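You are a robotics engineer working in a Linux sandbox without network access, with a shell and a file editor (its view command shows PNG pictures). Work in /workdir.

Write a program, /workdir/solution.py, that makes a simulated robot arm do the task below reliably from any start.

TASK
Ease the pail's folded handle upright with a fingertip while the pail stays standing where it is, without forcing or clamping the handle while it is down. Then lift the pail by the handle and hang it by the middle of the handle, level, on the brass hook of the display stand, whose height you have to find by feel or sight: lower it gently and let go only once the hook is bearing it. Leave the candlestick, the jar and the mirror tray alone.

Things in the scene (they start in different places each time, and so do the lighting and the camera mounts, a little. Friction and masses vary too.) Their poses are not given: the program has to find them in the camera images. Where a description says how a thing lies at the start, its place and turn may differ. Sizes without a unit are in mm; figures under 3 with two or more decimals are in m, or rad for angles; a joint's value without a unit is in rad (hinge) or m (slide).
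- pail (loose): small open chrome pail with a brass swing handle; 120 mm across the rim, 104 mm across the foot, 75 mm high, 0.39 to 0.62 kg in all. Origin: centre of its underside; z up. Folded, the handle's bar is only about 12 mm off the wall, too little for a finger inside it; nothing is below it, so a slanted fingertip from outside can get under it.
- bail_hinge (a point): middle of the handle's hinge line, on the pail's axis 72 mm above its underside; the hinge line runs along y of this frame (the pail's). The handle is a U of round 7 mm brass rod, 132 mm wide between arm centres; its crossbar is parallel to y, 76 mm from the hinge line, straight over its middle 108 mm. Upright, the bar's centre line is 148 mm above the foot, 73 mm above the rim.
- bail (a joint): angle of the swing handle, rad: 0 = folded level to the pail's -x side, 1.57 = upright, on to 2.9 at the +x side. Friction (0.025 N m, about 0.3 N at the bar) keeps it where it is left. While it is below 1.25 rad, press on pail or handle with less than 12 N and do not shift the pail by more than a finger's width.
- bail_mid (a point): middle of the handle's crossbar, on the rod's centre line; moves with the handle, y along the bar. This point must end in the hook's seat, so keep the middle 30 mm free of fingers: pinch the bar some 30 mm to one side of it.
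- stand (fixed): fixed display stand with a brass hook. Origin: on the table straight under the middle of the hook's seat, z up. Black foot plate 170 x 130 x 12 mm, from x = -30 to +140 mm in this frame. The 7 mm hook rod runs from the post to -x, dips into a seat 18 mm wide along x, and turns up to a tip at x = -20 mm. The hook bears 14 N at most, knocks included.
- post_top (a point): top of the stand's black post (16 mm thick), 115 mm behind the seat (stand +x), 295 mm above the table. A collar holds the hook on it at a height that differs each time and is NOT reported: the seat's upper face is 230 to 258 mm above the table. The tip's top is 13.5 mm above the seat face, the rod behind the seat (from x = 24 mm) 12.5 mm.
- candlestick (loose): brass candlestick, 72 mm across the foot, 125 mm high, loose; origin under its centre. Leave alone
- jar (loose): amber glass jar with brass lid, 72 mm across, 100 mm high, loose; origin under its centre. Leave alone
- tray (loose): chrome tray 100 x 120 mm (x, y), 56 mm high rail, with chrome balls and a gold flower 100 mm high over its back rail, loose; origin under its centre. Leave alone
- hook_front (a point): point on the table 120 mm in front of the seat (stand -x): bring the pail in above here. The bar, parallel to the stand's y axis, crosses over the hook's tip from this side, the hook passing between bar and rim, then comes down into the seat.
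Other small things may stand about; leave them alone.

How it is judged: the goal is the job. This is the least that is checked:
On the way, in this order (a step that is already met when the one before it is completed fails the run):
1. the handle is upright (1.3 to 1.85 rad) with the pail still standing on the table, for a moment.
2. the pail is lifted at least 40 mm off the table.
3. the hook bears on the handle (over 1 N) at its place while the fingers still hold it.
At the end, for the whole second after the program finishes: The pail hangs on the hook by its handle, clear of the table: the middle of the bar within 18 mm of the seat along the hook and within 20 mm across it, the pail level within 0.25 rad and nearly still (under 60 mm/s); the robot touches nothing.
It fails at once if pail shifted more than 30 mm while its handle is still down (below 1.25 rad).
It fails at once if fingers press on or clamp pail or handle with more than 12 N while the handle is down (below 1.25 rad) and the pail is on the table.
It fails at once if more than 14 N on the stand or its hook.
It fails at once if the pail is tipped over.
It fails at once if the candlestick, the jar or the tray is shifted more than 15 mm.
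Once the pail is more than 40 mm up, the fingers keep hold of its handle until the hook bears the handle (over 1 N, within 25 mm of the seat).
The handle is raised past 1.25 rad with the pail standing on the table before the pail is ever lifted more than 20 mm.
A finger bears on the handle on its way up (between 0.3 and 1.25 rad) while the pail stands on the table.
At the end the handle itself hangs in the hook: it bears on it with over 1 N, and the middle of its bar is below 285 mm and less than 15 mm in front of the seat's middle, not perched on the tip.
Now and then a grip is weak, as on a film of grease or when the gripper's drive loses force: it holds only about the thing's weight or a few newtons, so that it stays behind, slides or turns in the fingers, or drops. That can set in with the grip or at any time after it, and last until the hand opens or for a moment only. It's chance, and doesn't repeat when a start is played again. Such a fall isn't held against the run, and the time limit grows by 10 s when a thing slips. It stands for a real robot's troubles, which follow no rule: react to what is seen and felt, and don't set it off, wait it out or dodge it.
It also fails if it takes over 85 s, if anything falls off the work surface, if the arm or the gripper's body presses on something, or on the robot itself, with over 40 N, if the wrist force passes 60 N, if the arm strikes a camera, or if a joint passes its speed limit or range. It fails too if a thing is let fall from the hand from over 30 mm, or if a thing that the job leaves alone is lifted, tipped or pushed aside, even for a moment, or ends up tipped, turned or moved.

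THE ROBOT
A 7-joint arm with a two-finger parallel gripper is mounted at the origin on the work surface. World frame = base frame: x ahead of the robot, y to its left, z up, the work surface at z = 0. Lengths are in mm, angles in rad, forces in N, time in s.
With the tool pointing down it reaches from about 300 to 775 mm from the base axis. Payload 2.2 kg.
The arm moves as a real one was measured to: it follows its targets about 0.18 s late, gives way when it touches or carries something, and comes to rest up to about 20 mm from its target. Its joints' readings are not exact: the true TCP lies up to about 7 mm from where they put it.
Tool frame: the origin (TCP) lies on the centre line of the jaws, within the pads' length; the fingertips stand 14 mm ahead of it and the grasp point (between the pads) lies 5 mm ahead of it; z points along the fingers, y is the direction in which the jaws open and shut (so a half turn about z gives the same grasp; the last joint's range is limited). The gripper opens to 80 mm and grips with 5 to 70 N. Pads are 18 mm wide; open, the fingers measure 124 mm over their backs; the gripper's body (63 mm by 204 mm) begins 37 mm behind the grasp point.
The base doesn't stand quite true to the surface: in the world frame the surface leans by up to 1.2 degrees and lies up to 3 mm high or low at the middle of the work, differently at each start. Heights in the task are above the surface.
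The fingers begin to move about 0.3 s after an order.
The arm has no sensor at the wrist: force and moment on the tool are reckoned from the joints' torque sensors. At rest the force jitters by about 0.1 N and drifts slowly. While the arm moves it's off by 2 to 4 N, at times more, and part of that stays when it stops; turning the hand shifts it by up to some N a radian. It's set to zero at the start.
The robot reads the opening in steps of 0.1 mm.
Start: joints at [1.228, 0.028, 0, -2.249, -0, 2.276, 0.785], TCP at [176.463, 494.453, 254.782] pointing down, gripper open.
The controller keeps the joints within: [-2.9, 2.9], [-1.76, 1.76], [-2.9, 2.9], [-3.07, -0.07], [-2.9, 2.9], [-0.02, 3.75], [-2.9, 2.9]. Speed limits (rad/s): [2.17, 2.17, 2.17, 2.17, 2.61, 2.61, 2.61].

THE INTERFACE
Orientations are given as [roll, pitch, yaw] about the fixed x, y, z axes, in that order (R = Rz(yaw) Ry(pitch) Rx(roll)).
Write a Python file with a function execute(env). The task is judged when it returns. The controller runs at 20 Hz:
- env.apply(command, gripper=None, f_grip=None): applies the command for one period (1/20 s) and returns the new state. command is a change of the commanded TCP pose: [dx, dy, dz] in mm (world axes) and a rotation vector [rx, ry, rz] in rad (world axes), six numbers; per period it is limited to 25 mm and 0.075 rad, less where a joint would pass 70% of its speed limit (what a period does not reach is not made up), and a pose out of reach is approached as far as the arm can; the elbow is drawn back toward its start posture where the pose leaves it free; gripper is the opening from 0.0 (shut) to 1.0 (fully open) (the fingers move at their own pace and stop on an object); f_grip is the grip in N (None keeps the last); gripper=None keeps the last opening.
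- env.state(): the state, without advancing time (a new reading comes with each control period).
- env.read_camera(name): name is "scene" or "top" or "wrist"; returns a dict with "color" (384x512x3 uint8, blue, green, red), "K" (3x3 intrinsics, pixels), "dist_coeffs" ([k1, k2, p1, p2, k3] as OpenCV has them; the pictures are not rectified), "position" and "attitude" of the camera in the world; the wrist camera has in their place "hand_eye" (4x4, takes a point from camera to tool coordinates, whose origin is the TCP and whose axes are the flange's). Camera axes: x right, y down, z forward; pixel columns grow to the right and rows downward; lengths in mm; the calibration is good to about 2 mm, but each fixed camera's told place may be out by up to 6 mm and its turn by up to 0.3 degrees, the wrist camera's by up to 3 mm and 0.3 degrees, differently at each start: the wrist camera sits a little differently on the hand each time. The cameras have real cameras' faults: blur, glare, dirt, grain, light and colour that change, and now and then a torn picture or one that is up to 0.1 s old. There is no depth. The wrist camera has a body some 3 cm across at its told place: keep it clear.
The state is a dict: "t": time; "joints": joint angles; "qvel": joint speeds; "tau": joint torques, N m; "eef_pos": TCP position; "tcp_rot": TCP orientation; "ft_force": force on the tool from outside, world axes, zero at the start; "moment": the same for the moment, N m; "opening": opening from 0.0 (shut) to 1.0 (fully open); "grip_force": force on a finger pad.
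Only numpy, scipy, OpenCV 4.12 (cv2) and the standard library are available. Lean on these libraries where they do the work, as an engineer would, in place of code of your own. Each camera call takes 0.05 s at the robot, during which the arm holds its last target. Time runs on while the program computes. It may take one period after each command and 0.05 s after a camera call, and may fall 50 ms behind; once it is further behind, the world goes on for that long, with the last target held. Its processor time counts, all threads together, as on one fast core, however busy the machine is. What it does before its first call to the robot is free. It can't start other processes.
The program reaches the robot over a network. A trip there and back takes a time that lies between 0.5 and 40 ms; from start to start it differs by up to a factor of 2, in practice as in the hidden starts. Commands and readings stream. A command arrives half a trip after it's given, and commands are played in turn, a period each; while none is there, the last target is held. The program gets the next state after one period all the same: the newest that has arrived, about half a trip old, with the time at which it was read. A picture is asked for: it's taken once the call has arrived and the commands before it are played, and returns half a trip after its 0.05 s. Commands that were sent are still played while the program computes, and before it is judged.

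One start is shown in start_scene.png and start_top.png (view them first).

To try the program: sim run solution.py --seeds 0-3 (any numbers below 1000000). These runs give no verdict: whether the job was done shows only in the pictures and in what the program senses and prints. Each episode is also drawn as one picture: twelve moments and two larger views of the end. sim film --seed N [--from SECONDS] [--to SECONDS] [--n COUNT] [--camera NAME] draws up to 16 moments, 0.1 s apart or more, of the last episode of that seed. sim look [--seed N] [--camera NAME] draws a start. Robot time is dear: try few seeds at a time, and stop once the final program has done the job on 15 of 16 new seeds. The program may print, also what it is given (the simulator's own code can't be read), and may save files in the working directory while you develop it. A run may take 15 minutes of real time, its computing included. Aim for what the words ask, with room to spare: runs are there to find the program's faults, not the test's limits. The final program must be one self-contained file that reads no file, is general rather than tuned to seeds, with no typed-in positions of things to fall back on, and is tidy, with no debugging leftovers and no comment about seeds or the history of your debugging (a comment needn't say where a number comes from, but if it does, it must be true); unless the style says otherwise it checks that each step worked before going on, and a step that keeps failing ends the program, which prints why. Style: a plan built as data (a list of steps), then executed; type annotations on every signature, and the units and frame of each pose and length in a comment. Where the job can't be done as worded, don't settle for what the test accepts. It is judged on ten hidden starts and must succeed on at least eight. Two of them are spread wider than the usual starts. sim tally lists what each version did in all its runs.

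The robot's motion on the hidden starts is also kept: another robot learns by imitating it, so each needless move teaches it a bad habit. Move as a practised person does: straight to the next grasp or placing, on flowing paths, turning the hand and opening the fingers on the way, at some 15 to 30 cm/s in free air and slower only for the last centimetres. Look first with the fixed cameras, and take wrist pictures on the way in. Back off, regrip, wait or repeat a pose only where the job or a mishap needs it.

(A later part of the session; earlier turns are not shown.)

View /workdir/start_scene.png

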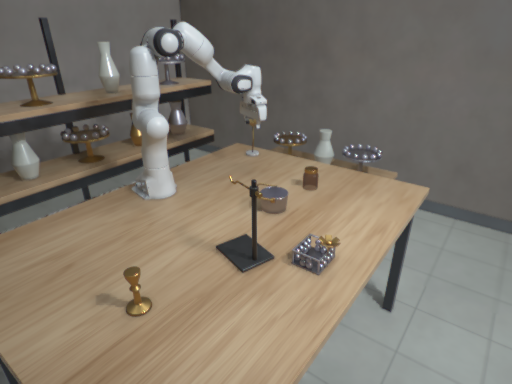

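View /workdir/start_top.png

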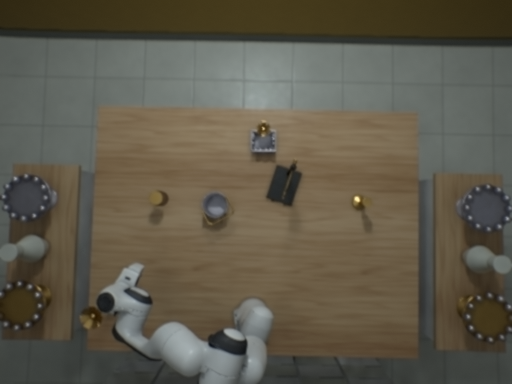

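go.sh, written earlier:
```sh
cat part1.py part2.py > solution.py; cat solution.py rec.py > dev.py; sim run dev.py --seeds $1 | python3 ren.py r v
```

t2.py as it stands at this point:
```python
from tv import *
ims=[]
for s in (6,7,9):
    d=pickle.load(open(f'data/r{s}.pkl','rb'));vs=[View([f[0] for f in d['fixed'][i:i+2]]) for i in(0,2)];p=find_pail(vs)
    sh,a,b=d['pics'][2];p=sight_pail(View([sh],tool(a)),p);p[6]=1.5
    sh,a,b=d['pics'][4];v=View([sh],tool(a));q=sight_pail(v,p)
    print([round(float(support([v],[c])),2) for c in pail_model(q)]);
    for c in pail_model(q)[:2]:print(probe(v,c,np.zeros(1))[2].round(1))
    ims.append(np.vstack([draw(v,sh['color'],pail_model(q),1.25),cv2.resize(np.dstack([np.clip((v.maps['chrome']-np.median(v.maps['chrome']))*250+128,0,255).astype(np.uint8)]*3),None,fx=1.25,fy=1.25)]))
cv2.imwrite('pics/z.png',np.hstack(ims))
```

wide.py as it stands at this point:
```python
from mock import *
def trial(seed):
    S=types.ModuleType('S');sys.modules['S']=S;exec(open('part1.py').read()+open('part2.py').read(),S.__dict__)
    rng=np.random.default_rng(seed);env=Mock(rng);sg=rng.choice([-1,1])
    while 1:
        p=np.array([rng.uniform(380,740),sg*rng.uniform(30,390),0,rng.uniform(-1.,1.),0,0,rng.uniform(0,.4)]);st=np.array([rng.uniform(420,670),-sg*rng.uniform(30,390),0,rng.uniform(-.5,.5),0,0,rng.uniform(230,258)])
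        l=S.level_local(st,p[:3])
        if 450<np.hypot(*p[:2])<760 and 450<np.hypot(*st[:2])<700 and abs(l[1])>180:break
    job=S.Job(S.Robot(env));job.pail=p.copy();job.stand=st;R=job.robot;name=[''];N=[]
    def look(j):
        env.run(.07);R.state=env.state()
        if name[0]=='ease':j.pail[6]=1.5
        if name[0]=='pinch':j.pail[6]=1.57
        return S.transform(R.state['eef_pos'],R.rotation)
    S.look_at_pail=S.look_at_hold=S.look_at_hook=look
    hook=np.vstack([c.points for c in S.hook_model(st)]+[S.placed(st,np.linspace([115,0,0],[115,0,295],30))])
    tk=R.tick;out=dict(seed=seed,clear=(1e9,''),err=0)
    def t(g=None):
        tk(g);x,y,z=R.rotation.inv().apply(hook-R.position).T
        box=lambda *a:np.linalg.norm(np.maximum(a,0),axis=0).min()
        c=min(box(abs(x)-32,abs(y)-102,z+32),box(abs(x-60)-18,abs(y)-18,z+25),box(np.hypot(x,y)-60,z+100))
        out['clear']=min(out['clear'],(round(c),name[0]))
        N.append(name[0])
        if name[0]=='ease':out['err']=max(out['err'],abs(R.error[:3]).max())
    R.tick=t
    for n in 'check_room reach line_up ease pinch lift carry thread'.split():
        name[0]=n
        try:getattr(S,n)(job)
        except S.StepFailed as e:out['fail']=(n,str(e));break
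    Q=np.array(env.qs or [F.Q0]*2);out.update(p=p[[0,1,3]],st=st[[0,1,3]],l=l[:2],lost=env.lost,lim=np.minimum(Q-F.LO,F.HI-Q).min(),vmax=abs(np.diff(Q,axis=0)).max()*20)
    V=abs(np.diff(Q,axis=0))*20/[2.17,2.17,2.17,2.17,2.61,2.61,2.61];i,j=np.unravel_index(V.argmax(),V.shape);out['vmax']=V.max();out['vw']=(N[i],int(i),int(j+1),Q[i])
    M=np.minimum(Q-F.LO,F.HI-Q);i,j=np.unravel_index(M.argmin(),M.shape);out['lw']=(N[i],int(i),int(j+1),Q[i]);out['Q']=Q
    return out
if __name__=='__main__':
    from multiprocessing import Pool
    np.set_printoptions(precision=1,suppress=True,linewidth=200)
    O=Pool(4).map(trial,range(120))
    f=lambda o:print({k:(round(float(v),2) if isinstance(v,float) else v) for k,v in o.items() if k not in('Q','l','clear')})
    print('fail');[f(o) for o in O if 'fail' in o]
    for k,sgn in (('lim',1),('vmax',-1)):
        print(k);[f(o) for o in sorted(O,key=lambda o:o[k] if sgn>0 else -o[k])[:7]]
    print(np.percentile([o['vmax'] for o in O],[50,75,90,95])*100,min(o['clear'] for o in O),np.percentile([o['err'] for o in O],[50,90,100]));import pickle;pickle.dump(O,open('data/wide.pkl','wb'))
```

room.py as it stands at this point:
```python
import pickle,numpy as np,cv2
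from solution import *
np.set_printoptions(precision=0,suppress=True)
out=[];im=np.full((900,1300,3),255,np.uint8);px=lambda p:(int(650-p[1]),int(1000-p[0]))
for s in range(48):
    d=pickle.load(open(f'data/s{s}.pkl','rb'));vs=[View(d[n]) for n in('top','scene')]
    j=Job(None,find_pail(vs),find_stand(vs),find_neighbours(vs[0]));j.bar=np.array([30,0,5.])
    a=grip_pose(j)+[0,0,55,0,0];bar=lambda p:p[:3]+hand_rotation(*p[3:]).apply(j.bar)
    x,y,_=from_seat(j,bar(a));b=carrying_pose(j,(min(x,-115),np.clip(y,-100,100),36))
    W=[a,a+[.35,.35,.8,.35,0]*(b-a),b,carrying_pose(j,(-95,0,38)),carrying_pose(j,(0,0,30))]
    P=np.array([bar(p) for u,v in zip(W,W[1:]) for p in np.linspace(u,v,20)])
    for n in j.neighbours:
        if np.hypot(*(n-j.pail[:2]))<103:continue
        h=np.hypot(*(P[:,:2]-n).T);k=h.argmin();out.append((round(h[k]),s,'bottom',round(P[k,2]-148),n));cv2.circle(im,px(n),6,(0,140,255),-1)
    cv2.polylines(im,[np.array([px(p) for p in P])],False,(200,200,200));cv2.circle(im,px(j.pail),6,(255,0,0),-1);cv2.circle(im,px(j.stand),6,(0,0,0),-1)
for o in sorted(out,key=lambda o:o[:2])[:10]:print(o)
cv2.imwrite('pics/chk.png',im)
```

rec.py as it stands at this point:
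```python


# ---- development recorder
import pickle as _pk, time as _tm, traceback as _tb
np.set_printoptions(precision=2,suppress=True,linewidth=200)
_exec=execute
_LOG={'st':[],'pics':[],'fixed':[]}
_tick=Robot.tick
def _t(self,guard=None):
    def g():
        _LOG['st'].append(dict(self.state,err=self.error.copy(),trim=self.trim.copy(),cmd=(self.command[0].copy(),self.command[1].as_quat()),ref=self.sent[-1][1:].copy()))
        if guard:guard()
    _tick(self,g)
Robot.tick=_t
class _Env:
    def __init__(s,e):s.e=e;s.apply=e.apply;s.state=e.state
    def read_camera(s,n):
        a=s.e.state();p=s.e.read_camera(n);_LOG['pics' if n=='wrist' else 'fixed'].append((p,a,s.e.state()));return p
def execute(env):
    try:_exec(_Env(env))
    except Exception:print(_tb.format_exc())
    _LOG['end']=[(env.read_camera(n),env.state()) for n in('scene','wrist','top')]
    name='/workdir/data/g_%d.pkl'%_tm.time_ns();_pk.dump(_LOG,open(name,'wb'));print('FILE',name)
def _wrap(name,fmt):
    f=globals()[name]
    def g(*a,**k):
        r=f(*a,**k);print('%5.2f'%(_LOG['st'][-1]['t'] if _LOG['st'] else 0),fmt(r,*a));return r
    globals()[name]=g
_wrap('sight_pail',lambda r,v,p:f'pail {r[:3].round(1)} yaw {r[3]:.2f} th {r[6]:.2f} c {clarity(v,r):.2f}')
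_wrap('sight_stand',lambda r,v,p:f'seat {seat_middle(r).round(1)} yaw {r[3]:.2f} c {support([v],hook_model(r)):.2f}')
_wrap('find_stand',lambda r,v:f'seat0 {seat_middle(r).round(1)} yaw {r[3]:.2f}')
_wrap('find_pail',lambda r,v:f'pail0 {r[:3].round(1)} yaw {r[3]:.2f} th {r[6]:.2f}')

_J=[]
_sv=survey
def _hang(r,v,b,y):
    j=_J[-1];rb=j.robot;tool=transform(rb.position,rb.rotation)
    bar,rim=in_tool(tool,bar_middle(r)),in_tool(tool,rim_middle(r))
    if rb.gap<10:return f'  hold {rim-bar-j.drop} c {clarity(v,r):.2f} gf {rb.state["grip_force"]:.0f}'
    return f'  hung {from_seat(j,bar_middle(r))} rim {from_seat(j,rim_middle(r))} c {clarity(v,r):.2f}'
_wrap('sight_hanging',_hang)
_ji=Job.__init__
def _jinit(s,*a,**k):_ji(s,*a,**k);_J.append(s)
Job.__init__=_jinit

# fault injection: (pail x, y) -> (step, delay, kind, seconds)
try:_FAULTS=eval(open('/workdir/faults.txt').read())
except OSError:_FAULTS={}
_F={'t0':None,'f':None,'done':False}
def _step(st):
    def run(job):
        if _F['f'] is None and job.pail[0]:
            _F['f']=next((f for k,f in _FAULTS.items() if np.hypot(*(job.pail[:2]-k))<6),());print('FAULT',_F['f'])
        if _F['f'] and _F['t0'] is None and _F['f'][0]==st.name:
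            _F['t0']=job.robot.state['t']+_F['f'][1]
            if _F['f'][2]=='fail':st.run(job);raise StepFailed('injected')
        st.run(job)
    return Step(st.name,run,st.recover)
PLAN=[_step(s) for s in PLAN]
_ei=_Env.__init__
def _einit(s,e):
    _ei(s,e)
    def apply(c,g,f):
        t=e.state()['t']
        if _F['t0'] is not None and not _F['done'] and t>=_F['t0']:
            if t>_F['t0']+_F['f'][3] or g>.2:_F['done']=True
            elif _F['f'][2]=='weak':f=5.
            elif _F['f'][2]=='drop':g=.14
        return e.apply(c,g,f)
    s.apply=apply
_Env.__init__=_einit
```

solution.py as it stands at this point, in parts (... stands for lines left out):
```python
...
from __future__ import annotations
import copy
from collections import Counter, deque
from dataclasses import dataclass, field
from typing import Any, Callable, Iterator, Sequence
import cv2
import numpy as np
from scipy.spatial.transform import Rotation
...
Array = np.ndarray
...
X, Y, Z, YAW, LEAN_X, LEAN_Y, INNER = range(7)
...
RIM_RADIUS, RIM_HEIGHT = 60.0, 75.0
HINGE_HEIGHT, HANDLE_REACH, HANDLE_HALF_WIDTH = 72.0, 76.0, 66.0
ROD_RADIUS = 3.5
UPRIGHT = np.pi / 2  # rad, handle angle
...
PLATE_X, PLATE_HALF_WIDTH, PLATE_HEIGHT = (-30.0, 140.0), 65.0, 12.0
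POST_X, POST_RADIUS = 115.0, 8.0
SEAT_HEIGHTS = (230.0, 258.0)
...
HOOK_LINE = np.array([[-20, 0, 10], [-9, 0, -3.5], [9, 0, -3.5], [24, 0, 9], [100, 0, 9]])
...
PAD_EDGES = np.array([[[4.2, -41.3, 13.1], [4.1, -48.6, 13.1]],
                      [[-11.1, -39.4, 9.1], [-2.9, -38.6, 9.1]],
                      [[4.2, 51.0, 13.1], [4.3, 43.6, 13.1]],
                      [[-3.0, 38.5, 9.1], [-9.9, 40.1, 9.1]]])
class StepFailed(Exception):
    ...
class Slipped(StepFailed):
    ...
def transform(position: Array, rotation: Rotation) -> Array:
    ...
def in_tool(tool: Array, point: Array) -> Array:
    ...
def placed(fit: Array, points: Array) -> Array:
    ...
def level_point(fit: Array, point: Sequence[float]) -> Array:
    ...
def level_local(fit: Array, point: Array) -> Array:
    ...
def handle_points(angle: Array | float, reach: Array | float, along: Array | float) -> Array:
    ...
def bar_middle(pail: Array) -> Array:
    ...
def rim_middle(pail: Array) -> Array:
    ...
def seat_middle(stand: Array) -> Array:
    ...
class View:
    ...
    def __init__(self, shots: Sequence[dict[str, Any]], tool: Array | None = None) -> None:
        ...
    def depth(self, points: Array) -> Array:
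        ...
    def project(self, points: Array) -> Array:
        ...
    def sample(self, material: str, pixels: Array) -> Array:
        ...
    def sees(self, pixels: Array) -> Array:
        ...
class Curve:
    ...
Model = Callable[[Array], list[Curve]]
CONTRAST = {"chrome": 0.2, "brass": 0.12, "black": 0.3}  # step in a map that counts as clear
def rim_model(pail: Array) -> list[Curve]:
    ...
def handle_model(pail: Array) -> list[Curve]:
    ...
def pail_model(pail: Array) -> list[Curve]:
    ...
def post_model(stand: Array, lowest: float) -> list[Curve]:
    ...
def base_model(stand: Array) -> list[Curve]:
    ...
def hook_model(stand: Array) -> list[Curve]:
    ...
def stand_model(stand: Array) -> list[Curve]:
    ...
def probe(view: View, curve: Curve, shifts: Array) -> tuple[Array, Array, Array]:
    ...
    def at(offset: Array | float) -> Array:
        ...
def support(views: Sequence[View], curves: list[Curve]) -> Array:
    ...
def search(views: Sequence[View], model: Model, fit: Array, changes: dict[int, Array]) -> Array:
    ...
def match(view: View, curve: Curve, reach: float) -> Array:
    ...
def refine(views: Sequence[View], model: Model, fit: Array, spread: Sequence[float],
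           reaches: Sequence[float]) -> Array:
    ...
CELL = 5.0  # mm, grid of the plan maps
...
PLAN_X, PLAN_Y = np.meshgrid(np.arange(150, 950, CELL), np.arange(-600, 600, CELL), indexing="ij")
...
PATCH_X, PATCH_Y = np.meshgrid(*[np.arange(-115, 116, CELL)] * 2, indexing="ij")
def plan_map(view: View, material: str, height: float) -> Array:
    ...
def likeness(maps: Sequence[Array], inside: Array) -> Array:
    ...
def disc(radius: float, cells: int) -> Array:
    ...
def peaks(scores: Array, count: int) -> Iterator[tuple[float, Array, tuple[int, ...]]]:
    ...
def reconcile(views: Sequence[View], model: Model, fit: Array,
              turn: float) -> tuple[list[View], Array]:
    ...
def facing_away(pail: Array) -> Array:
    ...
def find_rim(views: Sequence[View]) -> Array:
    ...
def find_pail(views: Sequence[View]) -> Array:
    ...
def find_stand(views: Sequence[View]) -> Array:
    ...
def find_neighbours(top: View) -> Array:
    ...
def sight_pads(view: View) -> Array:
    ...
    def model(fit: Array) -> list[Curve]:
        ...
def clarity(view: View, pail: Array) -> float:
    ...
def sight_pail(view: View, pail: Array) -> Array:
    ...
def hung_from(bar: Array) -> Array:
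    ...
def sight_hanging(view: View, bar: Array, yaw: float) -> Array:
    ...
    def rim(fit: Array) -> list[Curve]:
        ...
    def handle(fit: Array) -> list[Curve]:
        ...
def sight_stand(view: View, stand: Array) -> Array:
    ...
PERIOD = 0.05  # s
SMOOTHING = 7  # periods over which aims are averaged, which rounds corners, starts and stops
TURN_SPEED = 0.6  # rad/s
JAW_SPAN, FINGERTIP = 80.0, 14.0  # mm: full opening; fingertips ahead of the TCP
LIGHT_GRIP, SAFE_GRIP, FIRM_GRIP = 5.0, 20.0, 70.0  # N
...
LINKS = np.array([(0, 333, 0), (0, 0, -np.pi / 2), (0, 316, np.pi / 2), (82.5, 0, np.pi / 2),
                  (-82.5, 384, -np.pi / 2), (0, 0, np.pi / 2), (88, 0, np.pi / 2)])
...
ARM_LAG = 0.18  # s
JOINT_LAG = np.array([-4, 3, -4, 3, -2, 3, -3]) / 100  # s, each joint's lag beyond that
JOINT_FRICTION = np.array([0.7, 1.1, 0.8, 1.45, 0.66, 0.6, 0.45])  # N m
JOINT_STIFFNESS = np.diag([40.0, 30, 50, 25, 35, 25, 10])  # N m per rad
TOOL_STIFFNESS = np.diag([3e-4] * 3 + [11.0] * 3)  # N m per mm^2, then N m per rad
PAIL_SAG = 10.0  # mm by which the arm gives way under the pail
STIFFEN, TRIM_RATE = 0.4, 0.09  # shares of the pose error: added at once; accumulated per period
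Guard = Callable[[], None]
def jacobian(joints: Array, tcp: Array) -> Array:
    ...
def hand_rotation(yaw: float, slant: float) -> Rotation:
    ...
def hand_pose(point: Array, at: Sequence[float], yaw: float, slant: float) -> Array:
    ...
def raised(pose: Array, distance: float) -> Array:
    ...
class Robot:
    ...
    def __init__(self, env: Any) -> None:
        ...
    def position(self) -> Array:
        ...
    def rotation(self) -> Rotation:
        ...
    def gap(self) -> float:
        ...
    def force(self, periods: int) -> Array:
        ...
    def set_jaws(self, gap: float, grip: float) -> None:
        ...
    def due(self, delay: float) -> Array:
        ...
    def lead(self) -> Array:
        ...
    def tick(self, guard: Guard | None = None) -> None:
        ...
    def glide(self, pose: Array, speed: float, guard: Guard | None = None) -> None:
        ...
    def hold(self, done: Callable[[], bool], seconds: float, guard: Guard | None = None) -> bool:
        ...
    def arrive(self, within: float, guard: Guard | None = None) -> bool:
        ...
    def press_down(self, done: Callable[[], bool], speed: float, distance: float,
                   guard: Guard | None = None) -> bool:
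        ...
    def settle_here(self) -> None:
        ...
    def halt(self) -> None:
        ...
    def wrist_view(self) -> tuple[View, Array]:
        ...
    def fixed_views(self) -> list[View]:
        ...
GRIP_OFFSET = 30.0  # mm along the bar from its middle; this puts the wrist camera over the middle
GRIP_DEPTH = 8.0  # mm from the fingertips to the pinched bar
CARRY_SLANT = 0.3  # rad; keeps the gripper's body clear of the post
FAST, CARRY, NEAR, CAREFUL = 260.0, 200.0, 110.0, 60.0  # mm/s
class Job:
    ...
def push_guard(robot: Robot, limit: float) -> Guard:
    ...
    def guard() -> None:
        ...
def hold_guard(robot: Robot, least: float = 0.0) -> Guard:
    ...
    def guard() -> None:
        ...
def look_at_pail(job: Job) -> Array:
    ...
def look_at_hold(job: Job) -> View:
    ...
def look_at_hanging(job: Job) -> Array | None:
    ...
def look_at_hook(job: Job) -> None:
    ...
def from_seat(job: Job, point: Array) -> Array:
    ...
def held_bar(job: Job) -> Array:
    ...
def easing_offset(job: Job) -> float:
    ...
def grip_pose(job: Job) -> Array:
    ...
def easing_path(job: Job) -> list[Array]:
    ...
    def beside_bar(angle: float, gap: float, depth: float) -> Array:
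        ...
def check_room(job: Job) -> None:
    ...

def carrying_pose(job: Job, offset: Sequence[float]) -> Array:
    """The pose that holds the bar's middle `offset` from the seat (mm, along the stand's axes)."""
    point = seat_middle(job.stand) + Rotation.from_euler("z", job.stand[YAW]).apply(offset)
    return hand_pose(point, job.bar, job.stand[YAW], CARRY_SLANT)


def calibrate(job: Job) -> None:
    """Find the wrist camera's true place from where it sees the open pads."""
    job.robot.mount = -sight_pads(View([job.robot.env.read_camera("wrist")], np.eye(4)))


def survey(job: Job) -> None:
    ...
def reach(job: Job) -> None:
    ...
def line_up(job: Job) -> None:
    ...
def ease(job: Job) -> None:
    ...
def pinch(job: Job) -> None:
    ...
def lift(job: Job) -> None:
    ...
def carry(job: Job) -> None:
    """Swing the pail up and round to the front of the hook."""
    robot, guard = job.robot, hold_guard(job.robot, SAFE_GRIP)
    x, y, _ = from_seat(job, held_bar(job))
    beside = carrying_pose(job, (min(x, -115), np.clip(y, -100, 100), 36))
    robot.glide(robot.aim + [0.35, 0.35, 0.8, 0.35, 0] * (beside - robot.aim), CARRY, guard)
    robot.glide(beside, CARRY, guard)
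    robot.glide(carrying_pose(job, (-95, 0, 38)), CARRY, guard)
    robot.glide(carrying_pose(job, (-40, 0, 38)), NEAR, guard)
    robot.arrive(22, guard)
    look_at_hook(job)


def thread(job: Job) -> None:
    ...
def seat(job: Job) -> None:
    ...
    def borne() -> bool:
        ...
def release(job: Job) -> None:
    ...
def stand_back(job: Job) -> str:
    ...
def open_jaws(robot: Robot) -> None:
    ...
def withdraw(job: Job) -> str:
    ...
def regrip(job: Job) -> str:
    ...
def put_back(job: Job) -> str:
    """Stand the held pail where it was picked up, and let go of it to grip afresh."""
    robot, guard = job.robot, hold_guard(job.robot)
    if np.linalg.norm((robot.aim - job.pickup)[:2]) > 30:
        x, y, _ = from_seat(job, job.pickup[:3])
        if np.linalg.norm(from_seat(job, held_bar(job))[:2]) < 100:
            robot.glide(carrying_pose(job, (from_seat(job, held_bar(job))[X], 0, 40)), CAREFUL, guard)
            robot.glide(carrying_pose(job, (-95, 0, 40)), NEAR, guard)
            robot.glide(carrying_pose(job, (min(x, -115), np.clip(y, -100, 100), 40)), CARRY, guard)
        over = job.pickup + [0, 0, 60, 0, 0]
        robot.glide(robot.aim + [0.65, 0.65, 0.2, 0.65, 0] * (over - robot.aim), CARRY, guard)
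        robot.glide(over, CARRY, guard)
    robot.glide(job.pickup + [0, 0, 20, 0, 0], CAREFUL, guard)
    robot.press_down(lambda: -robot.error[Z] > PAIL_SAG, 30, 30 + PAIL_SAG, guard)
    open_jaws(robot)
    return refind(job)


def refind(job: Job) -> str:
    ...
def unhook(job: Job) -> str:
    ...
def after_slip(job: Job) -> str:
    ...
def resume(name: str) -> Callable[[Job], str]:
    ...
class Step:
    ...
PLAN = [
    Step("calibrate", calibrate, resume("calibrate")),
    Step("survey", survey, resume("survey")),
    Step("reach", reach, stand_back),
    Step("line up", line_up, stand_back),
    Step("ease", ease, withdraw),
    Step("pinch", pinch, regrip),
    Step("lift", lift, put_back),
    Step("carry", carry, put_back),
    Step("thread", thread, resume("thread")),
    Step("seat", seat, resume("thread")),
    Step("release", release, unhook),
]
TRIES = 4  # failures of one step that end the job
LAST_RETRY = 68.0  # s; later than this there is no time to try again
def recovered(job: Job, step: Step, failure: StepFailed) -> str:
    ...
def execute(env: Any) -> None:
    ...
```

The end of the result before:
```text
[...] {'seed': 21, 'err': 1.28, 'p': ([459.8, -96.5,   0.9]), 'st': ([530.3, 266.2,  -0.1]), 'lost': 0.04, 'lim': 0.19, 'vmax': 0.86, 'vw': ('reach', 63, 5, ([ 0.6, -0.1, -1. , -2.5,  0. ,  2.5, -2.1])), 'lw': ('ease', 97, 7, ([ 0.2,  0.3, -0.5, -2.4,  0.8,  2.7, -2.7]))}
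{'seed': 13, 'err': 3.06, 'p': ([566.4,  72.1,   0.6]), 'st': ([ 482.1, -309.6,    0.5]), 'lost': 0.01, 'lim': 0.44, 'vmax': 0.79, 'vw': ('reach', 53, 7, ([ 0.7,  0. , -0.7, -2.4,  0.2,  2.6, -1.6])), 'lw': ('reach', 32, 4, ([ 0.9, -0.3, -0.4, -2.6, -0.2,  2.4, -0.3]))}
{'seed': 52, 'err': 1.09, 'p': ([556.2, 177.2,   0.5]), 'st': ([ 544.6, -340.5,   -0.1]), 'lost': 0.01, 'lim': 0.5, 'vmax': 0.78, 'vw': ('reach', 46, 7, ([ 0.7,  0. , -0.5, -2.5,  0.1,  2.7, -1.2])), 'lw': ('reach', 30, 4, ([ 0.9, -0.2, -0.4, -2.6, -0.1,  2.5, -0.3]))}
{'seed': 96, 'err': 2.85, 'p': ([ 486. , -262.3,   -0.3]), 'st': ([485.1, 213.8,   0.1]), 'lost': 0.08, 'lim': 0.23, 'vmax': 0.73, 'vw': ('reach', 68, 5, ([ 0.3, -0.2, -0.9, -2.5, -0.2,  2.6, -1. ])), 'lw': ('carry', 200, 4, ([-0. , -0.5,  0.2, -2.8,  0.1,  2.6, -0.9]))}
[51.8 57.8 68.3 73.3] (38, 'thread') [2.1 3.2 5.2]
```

```bash
cd /workdir && sed -i 's/^def trial(seed):/def trial(seed,cfg=None):/; s/^    job=S.Job(S.Robot(env))/    if cfg:p,st=cfg\n    job=S.Job(S.Robot(env))/' wide.py && cat > cmp.py <<'E'
from wide import *
import pickle,solution as T
np.set_printoptions(precision=2,suppress=True,linewidth=200)
VL=np.array([2.17]*4+[2.61]*3)
for s in (4,6,8,10,11,14,15,17,20,21):
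    d=pickle.load(open(f'data/r{s}.pkl','rb'));fx=[T.View([f[0] for f in d['fixed'][i:i+2]]) for i in (0,2)]
    p,st=T.find_pail(fx),T.find_stand(fx);o=trial(s,(p,st))
    Q=np.array([x['joints'] for x in d['st']][:200]);V=np.array([x['qvel'] for x in d['st']][:200])
    print(s,p[[0,1,3]],st[[0,1,3]],'\n  real',abs(V).max(0)/VL,Q.min(0),'\n  mock',abs(np.diff(o['Q'],axis=0)).max(0)*20/VL,o['Q'][:200].min(0))
E
OMP_NUM_THREADS=1 python3 cmp.py
```

```text
4 [647.08 -96.71  -0.15] [547.89 139.44  -0.22] 
  real [0.19 0.31 0.19 0.26 0.24 0.32 0.32] [-0.11 -0.5  -0.55 -2.77 -0.22  2.28 -1.16] 
  mock [0.4  0.39 0.44 0.25 0.55 0.59 0.49] [-0.01 -0.47 -0.66 -2.75 -0.26  2.28 -1.21]
6 [ 569.86 -204.7    -0.21] [554.72 287.24  -0.11] 
  real [0.21 0.23 0.25 0.2  0.35 0.29 0.36] [-0.35 -0.31 -0.61 -2.64 -0.23  2.28 -1.53] 
  mock [0.44 0.45 0.47 0.25 0.77 0.48 0.69] [-0.24 -0.3  -0.74 -2.63 -0.26  2.28 -1.56]
8 [ 548.98 -146.62    0.27] [579.55  94.22  -0.08] 
  real [0.22 0.29 0.23 0.24 0.4  0.18 0.5 ] [-0.34 -0.43 -0.7  -2.7  -0.22  2.27 -2.1 ] 
  mock [0.51 0.48 0.49 0.26 0.85 0.3  0.84] [-0.2  -0.44 -0.87 -2.69 -0.29  2.28 -2.17]
10 [ 646.56 -271.21   -0.25] [548.8   97.79   0.18] 
  real [0.27 0.31 0.22 0.29 0.24 0.3  0.32] [-0.41 -0.51 -0.62 -2.76 -0.25  2.25 -1.42] 
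  mock [0.43 0.33 0.43 0.28 0.47 0.47 0.42] [-0.3  -0.52 -0.78 -2.75 -0.31  2.25 -1.48]
11 [ 638.23 -230.68   -0.6 ] [540.68 182.29  -0.23] 
  real [0.2  0.27 0.12 0.26 0.17 0.32 0.24] [-0.23 -0.39 -0.53 -2.66 -0.22  2.28 -0.59] 
  mock [0.26 0.35 0.26 0.22 0.22 0.5  0.27] [-0.16 -0.39 -0.64 -2.66 -0.27  2.28 -0.68]
14 [466.2  325.64   0.66] [ 565.6  -156.3     0.13] 
  real [0.18 0.27 0.19 0.2  0.26 0.28 0.45] [ 0.47 -0.12 -0.35 -2.55 -0.1   2.28 -1.36] 
  mock [0.18 0.31 0.22 0.22 0.31 0.5  0.45] [ 0.14 -0.38 -0.54 -2.67 -0.11  2.28 -1.41]
15 [ 533.86 -223.29   -0.68] [528.3  224.16  -0.09] 
  real [0.23 0.31 0.14 0.23 0.17 0.32 0.25] [-0.29 -0.42 -0.56 -2.71 -0.29  2.28 -0.46] 
  mock [0.21 0.4  0.23 0.23 0.24 0.52 0.22] [-0.13 -0.46 -0.68 -2.76 -0.34  2.28 -0.56]
17 [ 537.2  -270.35   -0.01] [516.91 319.86   0.07] 
  real [0.25 0.3  0.25 0.23 0.37 0.21 0.4 ] [-0.55 -0.43 -0.71 -2.72 -0.29  2.28 -2.02] 
  mock [0.55 0.43 0.58 0.23 0.78 0.32 0.69] [-0.39 -0.43 -0.89 -2.72 -0.35  2.28 -2.06]
20 [490.91 139.68  -0.18] [ 515.91 -119.3     0.3 ] 
  real [0.18 0.32 0.17 0.25 0.18 0.25 0.31] [ 0.18 -0.59 -0.61 -2.8  -0.38  2.28 -1.54] 
  mock [0.2  0.34 0.21 0.21 0.23 0.42 0.36] [ 0.32 -0.6  -0.79 -2.79 -0.39  2.28 -1.5 ]
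21 [ 584.68 -271.11   -0.34] [518.28 310.81  -0.24] 
  real [0.21 0.26 0.22 0.24 0.3  0.3  0.33] [-0.44 -0.37 -0.61 -2.68 -0.27  2.28 -1.42] 
  mock [0.48 0.4  0.52 0.26 0.65 0.51 0.56] [-0.31 -0.38 -0.74 -2.68 -0.31  2.28 -1.45]
```

```bash
cd /workdir && python3 - <<'E'
q=open('part2.py').read()
def rep(a,b):
    global q
    assert q.count(a)==1,a
    q=q.replace(a,b)
rep('''def calibrate(job''','''def corner_pose(job: Job, point: Array) -> Array:
    """The pose that holds the pail in front of the hook, toward the side of a point (mm, world)."""
    return carrying_pose(job, (-115, np.clip(from_seat(job, point)[Y], -90, 90), 36))


def calibrate(job''')
rep('''    x, y, _ = from_seat(job, held_bar(job))
    beside = carrying_pose(job, (min(x, -115), np.clip(y, -100, 100), 36))
    robot.glide(robot.aim + [0.35, 0.35, 0.8, 0.35, 0] * (beside - robot.aim), CARRY, guard)
    robot.glide(beside, CARRY, guard)
''','''    corner = corner_pose(job, held_bar(job))
    robot.glide(robot.aim + [0.35, 0.35, 0.8, 0.35, 0] * (corner - robot.aim), CARRY, guard)
    robot.glide(corner, CARRY, guard)
''')
rep('''        x, y, _ = from_seat(job, job.pickup[:3])
        if np.linalg.norm(from_seat(job, held_bar(job))[:2]) < 100:
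            robot.glide(carrying_pose(job, (from_seat(job, held_bar(job))[X], 0, 40)), CAREFUL, guard)
            robot.glide(carrying_pose(job, (-95, 0, 40)), NEAR, guard)
            robot.glide(carrying_pose(job, (min(x, -115), np.clip(y, -100, 100), 40)), CARRY, guard)
''','''        x, y, _ = from_seat(job, held_bar(job))
        if np.hypot(x, y) < 100:
            robot.glide(carrying_pose(job, (x, y, 40)), CAREFUL, guard)
            robot.glide(carrying_pose(job, (-95, y, 40)), NEAR, guard)
            robot.glide(corner_pose(job, job.pickup[:3]), CARRY, guard)
''')
open('part2.py','w').write(q)
E
cat part1.py part2.py > solution.py
cat > room.py <<'E'
import pickle,numpy as np
from solution import *
np.set_printoptions(precision=2,suppress=True,linewidth=200)
R=[]
for s in range(48):
    d=pickle.load(open(f'data/s{s}.pkl','rb'));vs=[View(d[n]) for n in('top','scene')]
    p,t=find_pail(vs),find_stand(vs);b=np.arctan2(p[1],p[0]);R.append([s,p[0],p[1],p[3],p[3]-b,p[6],np.hypot(*t[:2]),t[3]])
R=np.array(R);print(R[R[:,4].argsort()][[0,1,2,3,-6,-5,-4,-3,-2,-1]]);print(R.min(0),R.max(0))
E
python3 room.py;OMP_NUM_THREADS=1 python3 wide.py | sed 's/array//g' | head -9
```

```text
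[[   7.    589.31  246.78   -0.65   -1.05    0.08  609.65    0.19]
 [  40.    569.87  248.35   -0.47   -0.88    0.16  565.58   -0.09]
 [  39.    538.99  158.3    -0.58   -0.87    0.08  603.87   -0.15]
 [   5.    635.05  284.41   -0.39   -0.82    0.12  590.85   -0.28]
 [  26.    521.52 -239.09    0.06    0.49    0.28  556.18   -0.21]
 [  46.    611.59 -303.37    0.06    0.52    0.26  618.41    0.16]
 [   8.    549.12 -146.61    0.27    0.53    0.08  587.37   -0.09]
 [  34.    561.78 -298.4     0.05    0.54    0.12  608.16    0.25]
 [  44.    619.08 -283.99    0.17    0.6     0.25  600.3    -0.09]
 [  45.    510.47 -299.14    0.37    0.9     0.05  563.95    0.03]]
[   0.    438.43 -303.37   -1.02   -1.05    0.03  529.43   -0.31] [ 47.   699.69 343.14   0.72   0.9    0.31 644.42   0.3 ]
fail
lim
{'seed': 2, 'err': 4.48, 'p': ([ 494.5, -362.7,   -0.1]), 'st': ([446.8,  67.6,  -0.3]), 'lost': 14.76, 'lim': 0.04, 'vmax': 1.0, 'vw': ('reach', 77, 1, ([ 0.3,  0.2, -1. , -2.3,  0.4,  2.5, -1.8])), 'lw': ('carry', 218, 4, ([-0.3, -1. ,  0.3, -3. ,  0.2,  2.4, -0.7]))}
{'seed': 47, 'err': 2.35, 'p': ([ 491.7, -287.2,    0.8]), 'st': ([572.5,  52.1,   0.1]), 'lost': 0.47, 'lim': 0.08, 'vmax': 0.66, 'vw': ('reach', 65, 7, ([ 0.6, -0.1, -1.1, -2.4, -0. ,  2.4, -1.8])), 'lw': ('ease', 105, 7, ([-0.3,  0.5, -0.4, -2. ,  0.8,  2.4, -2.8]))}
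{'seed': 58, 'err': 2.08, 'p': ([438.3, 333.6,  -0.7]), 'st': ([ 429.1, -170.9,   -0.1]), 'lost': 0.0, 'lim': 0.09, 'vmax': 0.37, 'vw': ('carry', 185, 2, ([ 0.2, -0.6, -0.8, -2.8, -0.6,  2.5, -0.7])), 'lw': ('carry', 166, 4, ([ 0.3, -0.9, -0.6, -3. , -0.7,  2.4, -0.3]))}
{'seed': 45, 'err': 2.62, 'p': ([ 632.1, -181.2,   -0.3]), 'st': ([446.6,  75.1,   0.3]), 'lost': 0.09, 'lim': 0.12, 'vmax': 0.63, 'vw': ('reach', 70, 5, ([ 0.3,  0.2, -0.7, -2.3,  0.2,  2.7, -1. ])), 'lw': ('reach', 39, 4, ([ 0.6, -0.8, -0.4, -3. , -0.4,  2.1,  0. ]))}
{'seed': 36, 'err': 2.76, 'p': ([ 451.4, -204.3,   -0.5]), 'st': ([650. , 257.9,  -0.5]), 'lost': 0.11, 'lim': 0.12, 'vmax': 0.54, 'vw': ('reach', 63, 6, ([ 0.3, -0.4, -0.8, -2.7, -0.4,  2.5, -0.5])), 'lw': ('reach', 40, 4, ([ 0.6, -0.8, -0.4, -3. , -0.4,  2.3,  0.2]))}
{'seed': 54, 'err': 5.23, 'p': ([ 484.3, -253.1,    0.9]), 'st': ([488.3,  44.6,  -0.5]), 'lost': 26.47, 'lim': 0.12, 'vmax': 0.72, 'vw': ('reach', 67, 3, ([ 0.9, -0.2, -1.5, -2.3, -0.2,  2.3, -2. ])), 'lw': ('carry', 214, 4, ([ 0.1, -0.8, -0.2, -3. , -0.4,  2.5, -0.1]))}
{'seed': 34, 'err': 2.23, 'p': ([707.9, -72. ,  -0.2]), 'st': ([442.9, 142.3,   0.2]), 'lost': 3.51, 'lim': 0.12, 'vmax': 0.54, 'vw': ('reach', 69, 6, ([ 0.4,  0.3, -0.5, -2.1,  0.2,  2.6, -0.8])), 'lw': ('carry', 205, 4, ([ 0.1, -0.7,  0. , -2.9,  0. ,  2.5, -0.9]))}
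```

```bash
cd /workdir && awk 'length>100{print FILENAME": "FNR": "$0}' part1.py part2.py; python3 -m pyflakes solution.py 2>&1 | head; python3 - <<'E'
import ast,re
src=open('solution.py').read();t=ast.parse(src)
for n in ast.walk(t):
    if isinstance(n,ast.FunctionDef):
        if n.returns is None or any(a.annotation is None and a.arg!='self' for a in n.args.args):print('unannotated',n.name)
        if len(re.findall(r'\b'+n.name+r'\b',src))<2:print('unused',n.name)
for w in set(re.findall(r'\b[A-Z][A-Z_]{2,}\b',src)):
    if len(re.findall(r'\b'+w+r'\b',src))<2:print('const',w)
E
grep -n "print(" solution.py
```

```text
part2.py: 104:         rates, catch_up = np.c_[velocity, 2 * self.error * self.trimming].T @ np.linalg.pinv(motion).T
part2.py: 209:     drop: Array = field(default_factory=lambda: np.zeros(3))  # from it to the rim's middle, likewise
part2.py: 566:     job.pail = np.r_[find_rim([robot.wrist_view()[0]])[:2], job.pail[Z], robot.aim[3], 0, 0, UPRIGHT]
unused execute
const TM_CCOEFF_NORMED
const INTER_LINEAR
const BORDER_REPLICATE
1088:            print(f"Recovering from '{step.name}': {trouble}.")
1105:                print(f"Step '{step.name}' failed at {job.robot.state['t']:.1f} s: {failure}.")
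1111:        print(f"Giving up: {failure}.")
1113:        print("The pail hangs on the hook.")
```

```bash
cd /workdir && python3 - <<'E'
q=open('part2.py').read()
def rep(a,b):
    global q
    assert q.count(a)==1,a
    q=q.replace(a,b)
rep('''        rates, catch_up = np.c_[velocity, 2 * self.error * self.trimming].T @ np.linalg.pinv(motion).T
        rates[1::2] += catch_up[1::2]  # rad/s; the other joints are too lightly damped for this
''','''        inverse = np.linalg.pinv(motion)
        rates, catch_up = inverse @ velocity, inverse @ (2 * self.error * self.trimming)  # rad/s
        rates[1::2] += catch_up[1::2]  # the other joints are too lightly damped for this
''')
rep("# from it to the rim's middle, likewise","# bar to rim, mm, tool frame")
rep('''    job.pail = np.r_[find_rim([robot.wrist_view()[0]])[:2], job.pail[Z], robot.aim[3], 0, 0, UPRIGHT]
''','''    view, _ = robot.wrist_view()
    job.pail = np.r_[find_rim([view])[:2], job.pail[Z], robot.aim[3], 0, 0, UPRIGHT]
''')
open('part2.py','w').write(q)
r=open('rec.py').read()
r=r.replace('''        return e.apply(c,g,f)
    s.apply=apply''','''            elif _F['f'][2]=='loose':g=6.6/80;return dict(e.apply(c,g,f),grip_force=70.)
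            elif _F['f'][2]=='raise':_F['done']=True;raise StepFailed('injected')
        return e.apply(c,g,f)
    s.apply=apply''').replace("or g>.2:","or (g>.2 and _F['f'][2]!='raise'):")
open('rec.py','w').write(r)
E
cat part1.py part2.py > solution.py; python3 - <<'E'
import pickle,numpy as np
from solution import *
P={}
for s in (3,34,38,44,45,46):
    d=pickle.load(open(f'data/s{s}.pkl','rb'));p=find_pail([View(d[n]) for n in('top','scene')]);P[s]=(round(p[0]),round(p[1]));print(s,p.round(2))
open('faults.txt','w').write(repr({P[44]:('ease',1.7,'raise',9),P[3]:('line up',.3,'raise',9),P[34]:('carry',.3,'loose',99)}))
E
sh go.sh 3,34,38,44,45,46 | grep -v drawn
```

```text
3 [ 4.3843e+02  2.4158e+02 -1.7000e-01  2.2000e-01 -0.0000e+00 -0.0000e+00
  2.2000e-01]
34 [ 5.6178e+02 -2.9840e+02 -2.8000e-01  5.0000e-02 -0.0000e+00 -0.0000e+00
  1.2000e-01]
38 [ 6.2257e+02 -2.6720e+02 -1.8000e-01 -1.0200e+00 -0.0000e+00 -0.0000e+00
  3.1000e-01]
44 [ 6.1908e+02 -2.8399e+02  3.0000e-02  1.7000e-01 -0.0000e+00 -0.0000e+00
  2.5000e-01]
45 [ 5.1047e+02 -2.9914e+02  1.1000e-01  3.7000e-01  0.0000e+00  0.0000e+00
  5.0000e-02]
46 [ 6.1159e+02 -3.0337e+02 -7.0000e-02  6.0000e-02 -0.0000e+00 -0.0000e+00
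  2.6000e-01]
seed 3: ran (23.0 s, 0.43 s of it while the program computed)
  peaks (forces smoothed over 0.04 s; joint_speed as a share of its limit): {'wrist_N': 5.18, 'joint_speed': 0.48}
  printed:
     0.00 pail0 [438.7 241.7  -0.1] yaw 0.22 th 0.22
     0.00 seat0 [ 525.4 -248.8  241.6] yaw -0.21
    FAULT ('line up', 0.3, 'raise', 9)
     2.27 pail [438.7 253.4  -1.3] yaw 0.17 th 0.25 c 0.84
    Step 'line up' failed at 2.6 s: injected.
     3.98 pail0 [432.9 245.   -0.2] yaw 1.43 th 0.10
     3.98 seat0 [ 525.3 -248.7  241.4] yaw -0.21
     6.81 pail [442.2 251.7  -2.7] yaw 0.17 th 0.25 c 0.67
     9.04 pail [437.9 256.   -0.6] yaw 0.19 th 0.24 c 0.85
    12.11 pail [438.8 256.1  -0.8] yaw 0.20 th 1.11 c 0.80
    12.68 pail [439.2 256.5  -1. ] yaw 0.22 th 1.50 c 0.76
    12.84 pail [439.2 256.5  -0.9] yaw 0.21 th 1.58 c 0.71
    13.51   hold [-0.84  0.89  0.27] c 0.73 gf 70
    16.72   hold [-2.4   1.37  0.4 ] c 0.71 gf 70
    16.72 seat [ 520.3 -242.6  235.4] yaw -0.20 c 0.70
    17.98   hold [-3.11  1.09  0.32] c 0.72 gf 70
    17.98 seat [ 517.9 -241.3  239.3] yaw -0.20 c 0.77
    19.65   hold [-1.69  0.1   0.05] c 0.70 gf 70
    19.65 seat [ 517.6 -240.5  239.7] yaw -0.20 c 0.64
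    20.92   hung [ 0.69 -1.5   0.21] rim [  2.33  -1.91 -72.77] c 0.71
    21.03   hung [ 0.7  -1.34  0.02] rim [  1.91  -2.75 -72.95] c 0.70
    21.15   hung [ 0.68 -1.05  0.18] rim [  1.64  -2.94 -72.79] c 0.71
    21.27   hung [ 0.83 -0.7   0.13] rim [  1.81  -2.4  -72.84] c 0.72
    21.38   hung [ 1.01 -0.98  0.01] rim [  2.18  -1.66 -72.98] c 0.73
    The pail hangs on the hook.
seed 34: ran (33.11 s, 0.2 s of it while the program computed)
  peaks (forces smoothed over 0.04 s; joint_speed as a share of its limit): {'wrist_N': 5.89, 'joint_speed': 0.4}
  printed:
     0.00 pail0 [ 561.8 -298.1   -0.3] yaw 0.06 th 0.12
     0.00 seat0 [552.7 258.5 249.2] yaw 0.25
    FAULT ('carry', 0.3, 'loose', 99)
     4.41 pail [ 562.3 -304.4   -2.6] yaw 0.07 th 0.13 c 0.86
     4.88 pail [ 563.  -303.3   -0.4] yaw 0.08 th 0.11 c 0.90
     8.19 pail [ 566.5 -303.9   -0.9] yaw 0.10 th 1.12 c 0.82
     8.76 pail [ 567.  -304.4   -1.1] yaw 0.10 th 1.50 c 0.79
     8.93 pail [ 567.2 -304.6   -1. ] yaw 0.09 th 1.58 c 0.80
     9.59   hold [-1.98 -0.14 -0.14] c 0.79 gf 70
    13.10   hold [-16.24  -2.74  -3.46] c 0.58 gf 4
    13.10   hold [-16.99  -1.78  -3.34] c 0.59 gf 4
    Step 'carry' failed at 13.2 s: the pail has moved in the fingers.
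    19.93 pail [ 568.2 -305.8   -0.5] yaw 0.10 th 1.58 c 0.81
    20.12 pail [ 568.7 -306.7   -0.5] yaw 0.10 th 1.58 c 0.82
    21.73 pail [ 569.7 -305.9   -0.8] yaw 0.09 th 1.59 c 0.79
    22.29 pail [ 569.9 -305.8   -1. ] yaw 0.09 th 1.59 c 0.79
    22.46 pail [ 570.2 -305.7   -1.1] yaw 0.09 th 1.58 c 0.80
    23.12   hold [-1.23 -1.46 -0.5 ] c 0.80 gf 70
    26.64   hold [-0.78 -0.96 -0.33] c 0.66 gf 70
    26.64 seat [559.9 253.5 252.8] yaw 0.26 c 0.59
    28.05   hold [-0.51 -1.07 -0.35] c 0.74 gf 70
    28.05 seat [558.  253.8 254.9] yaw 0.25 c 0.84
    29.77   hold [0.22 0.31 0.1 ] c 0.74 gf 70
    29.77 seat [558.  254.3 254. ] yaw 0.24 c 0.63
    31.03   hung [0.94 0.2  0.47] rim [  2.15  -3.14 -72.45] c 0.72
    31.15   hung [ 1.1  -0.22  0.49] rim [  1.92  -2.39 -72.48] c 0.73
    31.27   hung [ 1.21 -0.44  0.43] rim [  2.05  -1.71 -72.55] c 0.73
    31.38   hung [ 1.24 -0.42  0.38] rim [  2.75  -1.79 -72.6 ] c 0.74
    31.50   hung [1.27 0.19 0.32] rim [  3.09  -2.56 -72.61] c 0.74
    The pail hangs on the hook.
seed 38: ran (30.86 s, 0.46 s of it while the program computed)
  peaks (forces smoothed over 0.04 s; joint_speed as a share of its limit): {'wrist_N': 5.39, 'joint_speed': 0.41}
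  printed:
     0.00 pail0 [ 622.7 -267.3   -0.2] yaw -1.01 th 0.30
     0.00 seat0 [568.7  75.6 248.6] yaw -0.01
    FAULT ()
     3.88 pail [ 627.1 -273.4    9.3] yaw -0.03 th 0.17 c 0.84
     5.68 pail [ 629.4 -276.6    8.8] yaw -0.04 th 0.16 c 0.88
     8.94 pail [ 629.8 -277.1    8.3] yaw -0.02 th 1.14 c 0.83
     9.51 pail [ 630.3 -277.3    8. ] yaw -0.01 th 1.49 c 0.80
     9.68 pail [ 630.6 -277.4    7.8] yaw -0.03 th 1.57 c 0.77
    10.34   hold [-1.33 -1.05 -0.34] c 0.78 gf 70
    13.11   hold [-0.72 -0.25 -0.1 ] c 0.68 gf 70
    13.11 seat [567.2  77.6 252.5] yaw 0.01 c 0.63
    14.42   hold [-0.69 -0.52 -0.17] c 0.70 gf 70
    14.42 seat [561.9  81.4 262.5] yaw 0.01 c 0.66
    16.88   hold [-0.09 -0.34 -0.09] c 0.71 gf 70
    16.88 seat [561.7  81.5 258.8] yaw 0.02 c 0.60
    Step 'seat' failed at 16.9 s: the bar has come to rest outside the seat.
    18.15   hold [-0.52 -0.38 -0.12] c 0.71 gf 70
    18.15 seat [560.8  82.  264.3] yaw 0.01 c 0.67
    20.46   hold [ 0.43 -0.19 -0.03] c 0.71 gf 70
    20.46 seat [561.7  81.3 258.1] yaw 0.02 c 0.59
    Step 'seat' failed at 20.5 s: the bar has come to rest outside the seat.
    21.68   hold [-0.7  -0.36 -0.12] c 0.71 gf 70
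    21.68 seat [560.7  82.  264. ] yaw 0.01 c 0.64
    23.94   hold [ 0.87 -0.17 -0.01] c 0.71 gf 70
    23.94 seat [560.8  81.6 258.5] yaw 0.02 c 0.57
    Step 'seat' failed at 24.0 s: the bar has come to rest outside the seat.
    25.21   hold [-0.63 -0.37 -0.12] c 0.71 gf 70
    25.21 seat [561.1  81.9 263.6] yaw 0.01 c 0.66
    27.48   hold [ 0.94 -0.12  0.  ] c 0.71 gf 70
    27.48 seat [566.8  78.9 255.1] yaw 0.04 c 0.38
    28.78   hung [-4.34  1.8  -1.8 ] rim [ -2.19  -2.1  -74.67] c 0.70
    28.90   hung [-4.28  1.57 -2.06] rim [ -3.56  -4.42 -74.81] c 0.69
    29.02   hung [-4.25  1.5  -1.79] rim [ -3.38  -4.79 -74.51] c 0.70
    29.12   hung [-3.97  1.37 -2.51] rim [ -1.77  -3.31 -75.33] c 0.70
    29.24   hung [-4.01  1.75 -2.13] rim [ -0.22  -0.88 -74.98] c 0.71
    The pail hangs on the hook.
seed 44: ran (22.69 s, 0.1 s of it while the program computed)
  peaks (forces smoothed over 0.04 s; joint_speed as a share of its limit): {'wrist_N': 5.78, 'joint_speed': 0.39}
  printed:
     0.00 pail0 [ 619.2 -284.3    0.1] yaw 0.17 th 0.24
     0.00 seat0 [490.2 349.6 235. ] yaw -0.09
    FAULT ('ease', 1.7, 'raise', 9)
     4.20 pail [ 616.8 -292.1    5.5] yaw 0.18 th 0.23 c 0.78
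     4.66 pail [ 618.8 -290.7    6.6] yaw 0.18 th 0.21 c 0.84
    Step 'ease' failed at 7.1 s: injected.
     8.03 pail [ 619.5 -291.1    8.1] yaw 0.19 th 0.53 c 0.74
     8.14 pail [ 619.7 -291.6    7.3] yaw 0.20 th 0.54 c 0.72
    10.76 pail [ 624.1 -294.     7.4] yaw 0.32 th 1.04 c 0.63
    11.32 pail [ 625.8 -294.3    7.4] yaw 0.37 th 1.41 c 0.74
    11.47 pail [ 627.9 -294.3    7.7] yaw 0.34 th 1.52 c 0.73
    12.14   hold [-0.24 -2.07 -0.59] c 0.75 gf 69
    16.41   hold [ 0.68 -1.33 -0.34] c 0.61 gf 70
    16.41 seat [484.4 357.7 232.9] yaw -0.10 c 0.68
    17.62   hold [ 0.73 -1.72 -0.46] c 0.69 gf 70
    17.62 seat [484.3 358.1 231.6] yaw -0.10 c 0.84
    19.38   hold [ 1.68 -0.55 -0.11] c 0.69 gf 70
    19.38 seat [483.6 358.4 231.2] yaw -0.10 c 0.70
    20.64   hung [2.23 2.67 1.01] rim [  5.21  -1.36 -71.82] c 0.69
    20.76   hung [2.46 3.07 0.87] rim [  4.54  -2.63 -71.88] c 0.67
    20.88   hung [2.68 3.19 0.86] rim [  4.35  -2.79 -71.88] c 0.66
    20.98   hung [ 2.94  3.17 -0.48] rim [  4.87  -2.05 -73.27] c 0.68
    21.09   hung [ 2.85  1.77 -0.33] rim [  5.91  -0.96 -73.22] c 0.70
    The pail hangs on the hook.
seed 45: ran (18.91 s, 0.11 s of it while the program computed)
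  peaks (forces smoothed over 0.04 s; joint_speed as a share of its limit): {'wrist_N': 4.61, 'joint_speed': 0.51}
  printed:
     0.00 pail0 [ 510.6 -299.     0.2] yaw 0.38 th 0.06
     0.00 seat0 [550.7 119.6 253.8] yaw 0.03
    FAULT ()
     4.29 pail [ 514.8 -303.8    2.5] yaw 0.40 th 0.05 c 0.73
     4.76 pail [ 515.6 -302.7    4.6] yaw 0.39 th 0.02 c 0.71
     8.18 pail [ 517.9 -303.2    5.2] yaw 0.42 th 1.12 c 0.67
     8.70 pail [ 518.5 -303.1    4.9] yaw 0.41 th 1.46 c 0.67
     8.92 pail [ 518.5 -303.1    5. ] yaw 0.41 th 1.58 c 0.68
     9.58   hold [-1.2   0.31  0.06] c 0.67 gf 70
    12.50   hold [ 0.03 -0.31 -0.1 ] c 0.58 gf 70
    12.50 seat [560.5 116.8 253.1] yaw 0.06 c 0.58
    13.97   hold [ 0.17 -0.01 -0.  ] c 0.57 gf 70
    13.97 seat [555.8 117.3 254.7] yaw 0.06 c 0.81
    15.49   hold [ 0.99 -0.24 -0.06] c 0.61 gf 70
    15.49 seat [556.2 117.7 254.9] yaw 0.07 c 0.60
    16.81   hung [0.1  1.25 2.52] rim [  0.29  -1.28 -70.43] c 0.70
    16.93   hung [0.31 1.66 2.19] rim [  0.61  -1.06 -70.76] c 0.70
    17.04   hung [0.26 1.87 2.56] rim [  0.56  -0.85 -70.39] c 0.70
    17.16   hung [0.34 1.56 2.17] rim [  0.34  -1.02 -70.79] c 0.70
    17.28   hung [ 0.07 -0.23  2.82] rim [  0.01  -1.54 -70.17] c 0.64
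    The pail hangs on the hook.
seed 46: ran (39.12 s, 0.14 s of it while the program computed)
  peaks (forces smoothed over 0.04 s; joint_speed as a share of its limit): {'wrist_N': 5.1, 'joint_speed': 0.39}
  printed:
     0.00 pail0 [ 611.6 -303.4   -0. ] yaw 0.06 th 0.25
     0.00 seat0 [613.1  82.3 233.4] yaw 0.16
    FAULT ()
     4.22 pail [ 609.1 -311.3    4.7] yaw 0.08 th 0.21 c 0.90
     4.68 pail [ 610.7 -310.5    6.6] yaw 0.08 th 0.20 c 0.90
     8.05 pail [ 618.5 -318.9    6.4] yaw 0.29 th 1.01 c 0.80
     8.62 pail [ 622.6 -320.7    6.5] yaw 0.37 th 1.36 c 0.79
     8.78 pail [ 629.1 -320.3    7.3] yaw 0.23 th 1.47 c 0.77
     9.45   hold [ 0.98 -2.89 -0.6 ] c 0.78 gf 69
    12.27   hold [ 2.41 -2.15 -0.42] c 0.67 gf 69
    12.27 seat [612.   88.  229.5] yaw 0.17 c 0.73
    13.58   hold [ 2.21 -2.42 -0.48] c 0.72 gf 69
    13.58 seat [609.   88.  232.3] yaw 0.18 c 0.86
    15.10   hold [ 2.75 -1.53 -0.29] c 0.70 gf 69
    15.10 seat [609.3  88.9 232.8] yaw 0.17 c 0.67
    16.42   hung [-0.13  1.12  0.27] rim [  1.71  -3.27 -72.58] c 0.73
    16.53   hung [-0.26  0.55  1.03] rim [ -0.67  -4.25 -71.82] c 0.70
    16.65   hung [0.07 0.65 0.89] rim [  0.27  -3.96 -71.97] c 0.72
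    16.77   hung [-0.04  0.77  0.69] rim [  3.52  -2.52 -72.16] c 0.73
    16.88   hung [0.23 1.08 0.58] rim [  6.34  -1.33 -72.12] c 0.75
    Step 'release' failed at 17.0 s: the pail swings.
    17.00   hung [0.18 1.21 0.27] rim [  5.91  -1.54 -72.46] c 0.73
    26.82 pail [ 621.1 -317.7    5.5] yaw 0.31 th 1.56 c 0.84
    26.99 pail [ 621.6 -319.     5.4] yaw 0.30 th 1.56 c 0.83
    28.61 pail [ 622.4 -318.3    6.2] yaw 0.30 th 1.56 c 0.79
    29.18 pail [ 622.5 -318.5    6.1] yaw 0.30 th 1.56 c 0.76
    29.34 pail [ 622.5 -318.5    6.1] yaw 0.31 th 1.60 c 0.76
    30.01   hold [-0.56 -1.33 -0.5 ] c 0.76 gf 70
    32.77   hold [ 0.34 -0.81 -0.27] c 0.63 gf 70
    32.77 seat [608.6  88.5 233.1] yaw 0.17 c 0.69
    34.04   hold [ 1.1  -0.9  -0.28] c 0.72 gf 70
    34.04 seat [608.7  88.6 233.8] yaw 0.17 c 0.84
    35.71   hold [1.86 0.63 0.26] c 0.72 gf 70
    35.71 seat [608.5  89.  233.8] yaw 0.18 c 0.63
    36.98   hung [ 1.28 -0.71  0.44] rim [  1.13  -3.02 -72.53] c 0.72
    37.09   hung [1.2  1.12 0.43] rim [  1.58  -3.08 -72.45] c 0.73
    37.21   hung [1.22 1.44 0.58] rim [  1.94  -2.9  -72.29] c 0.74
    37.33   hung [1.39 1.02 0.36] rim [  1.99  -2.43 -72.55] c 0.75
    37.44   hung [1.67 0.82 0.52] rim [  1.9   -2.11 -72.43] c 0.77
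    The pail hangs on the hook.
6 run
```

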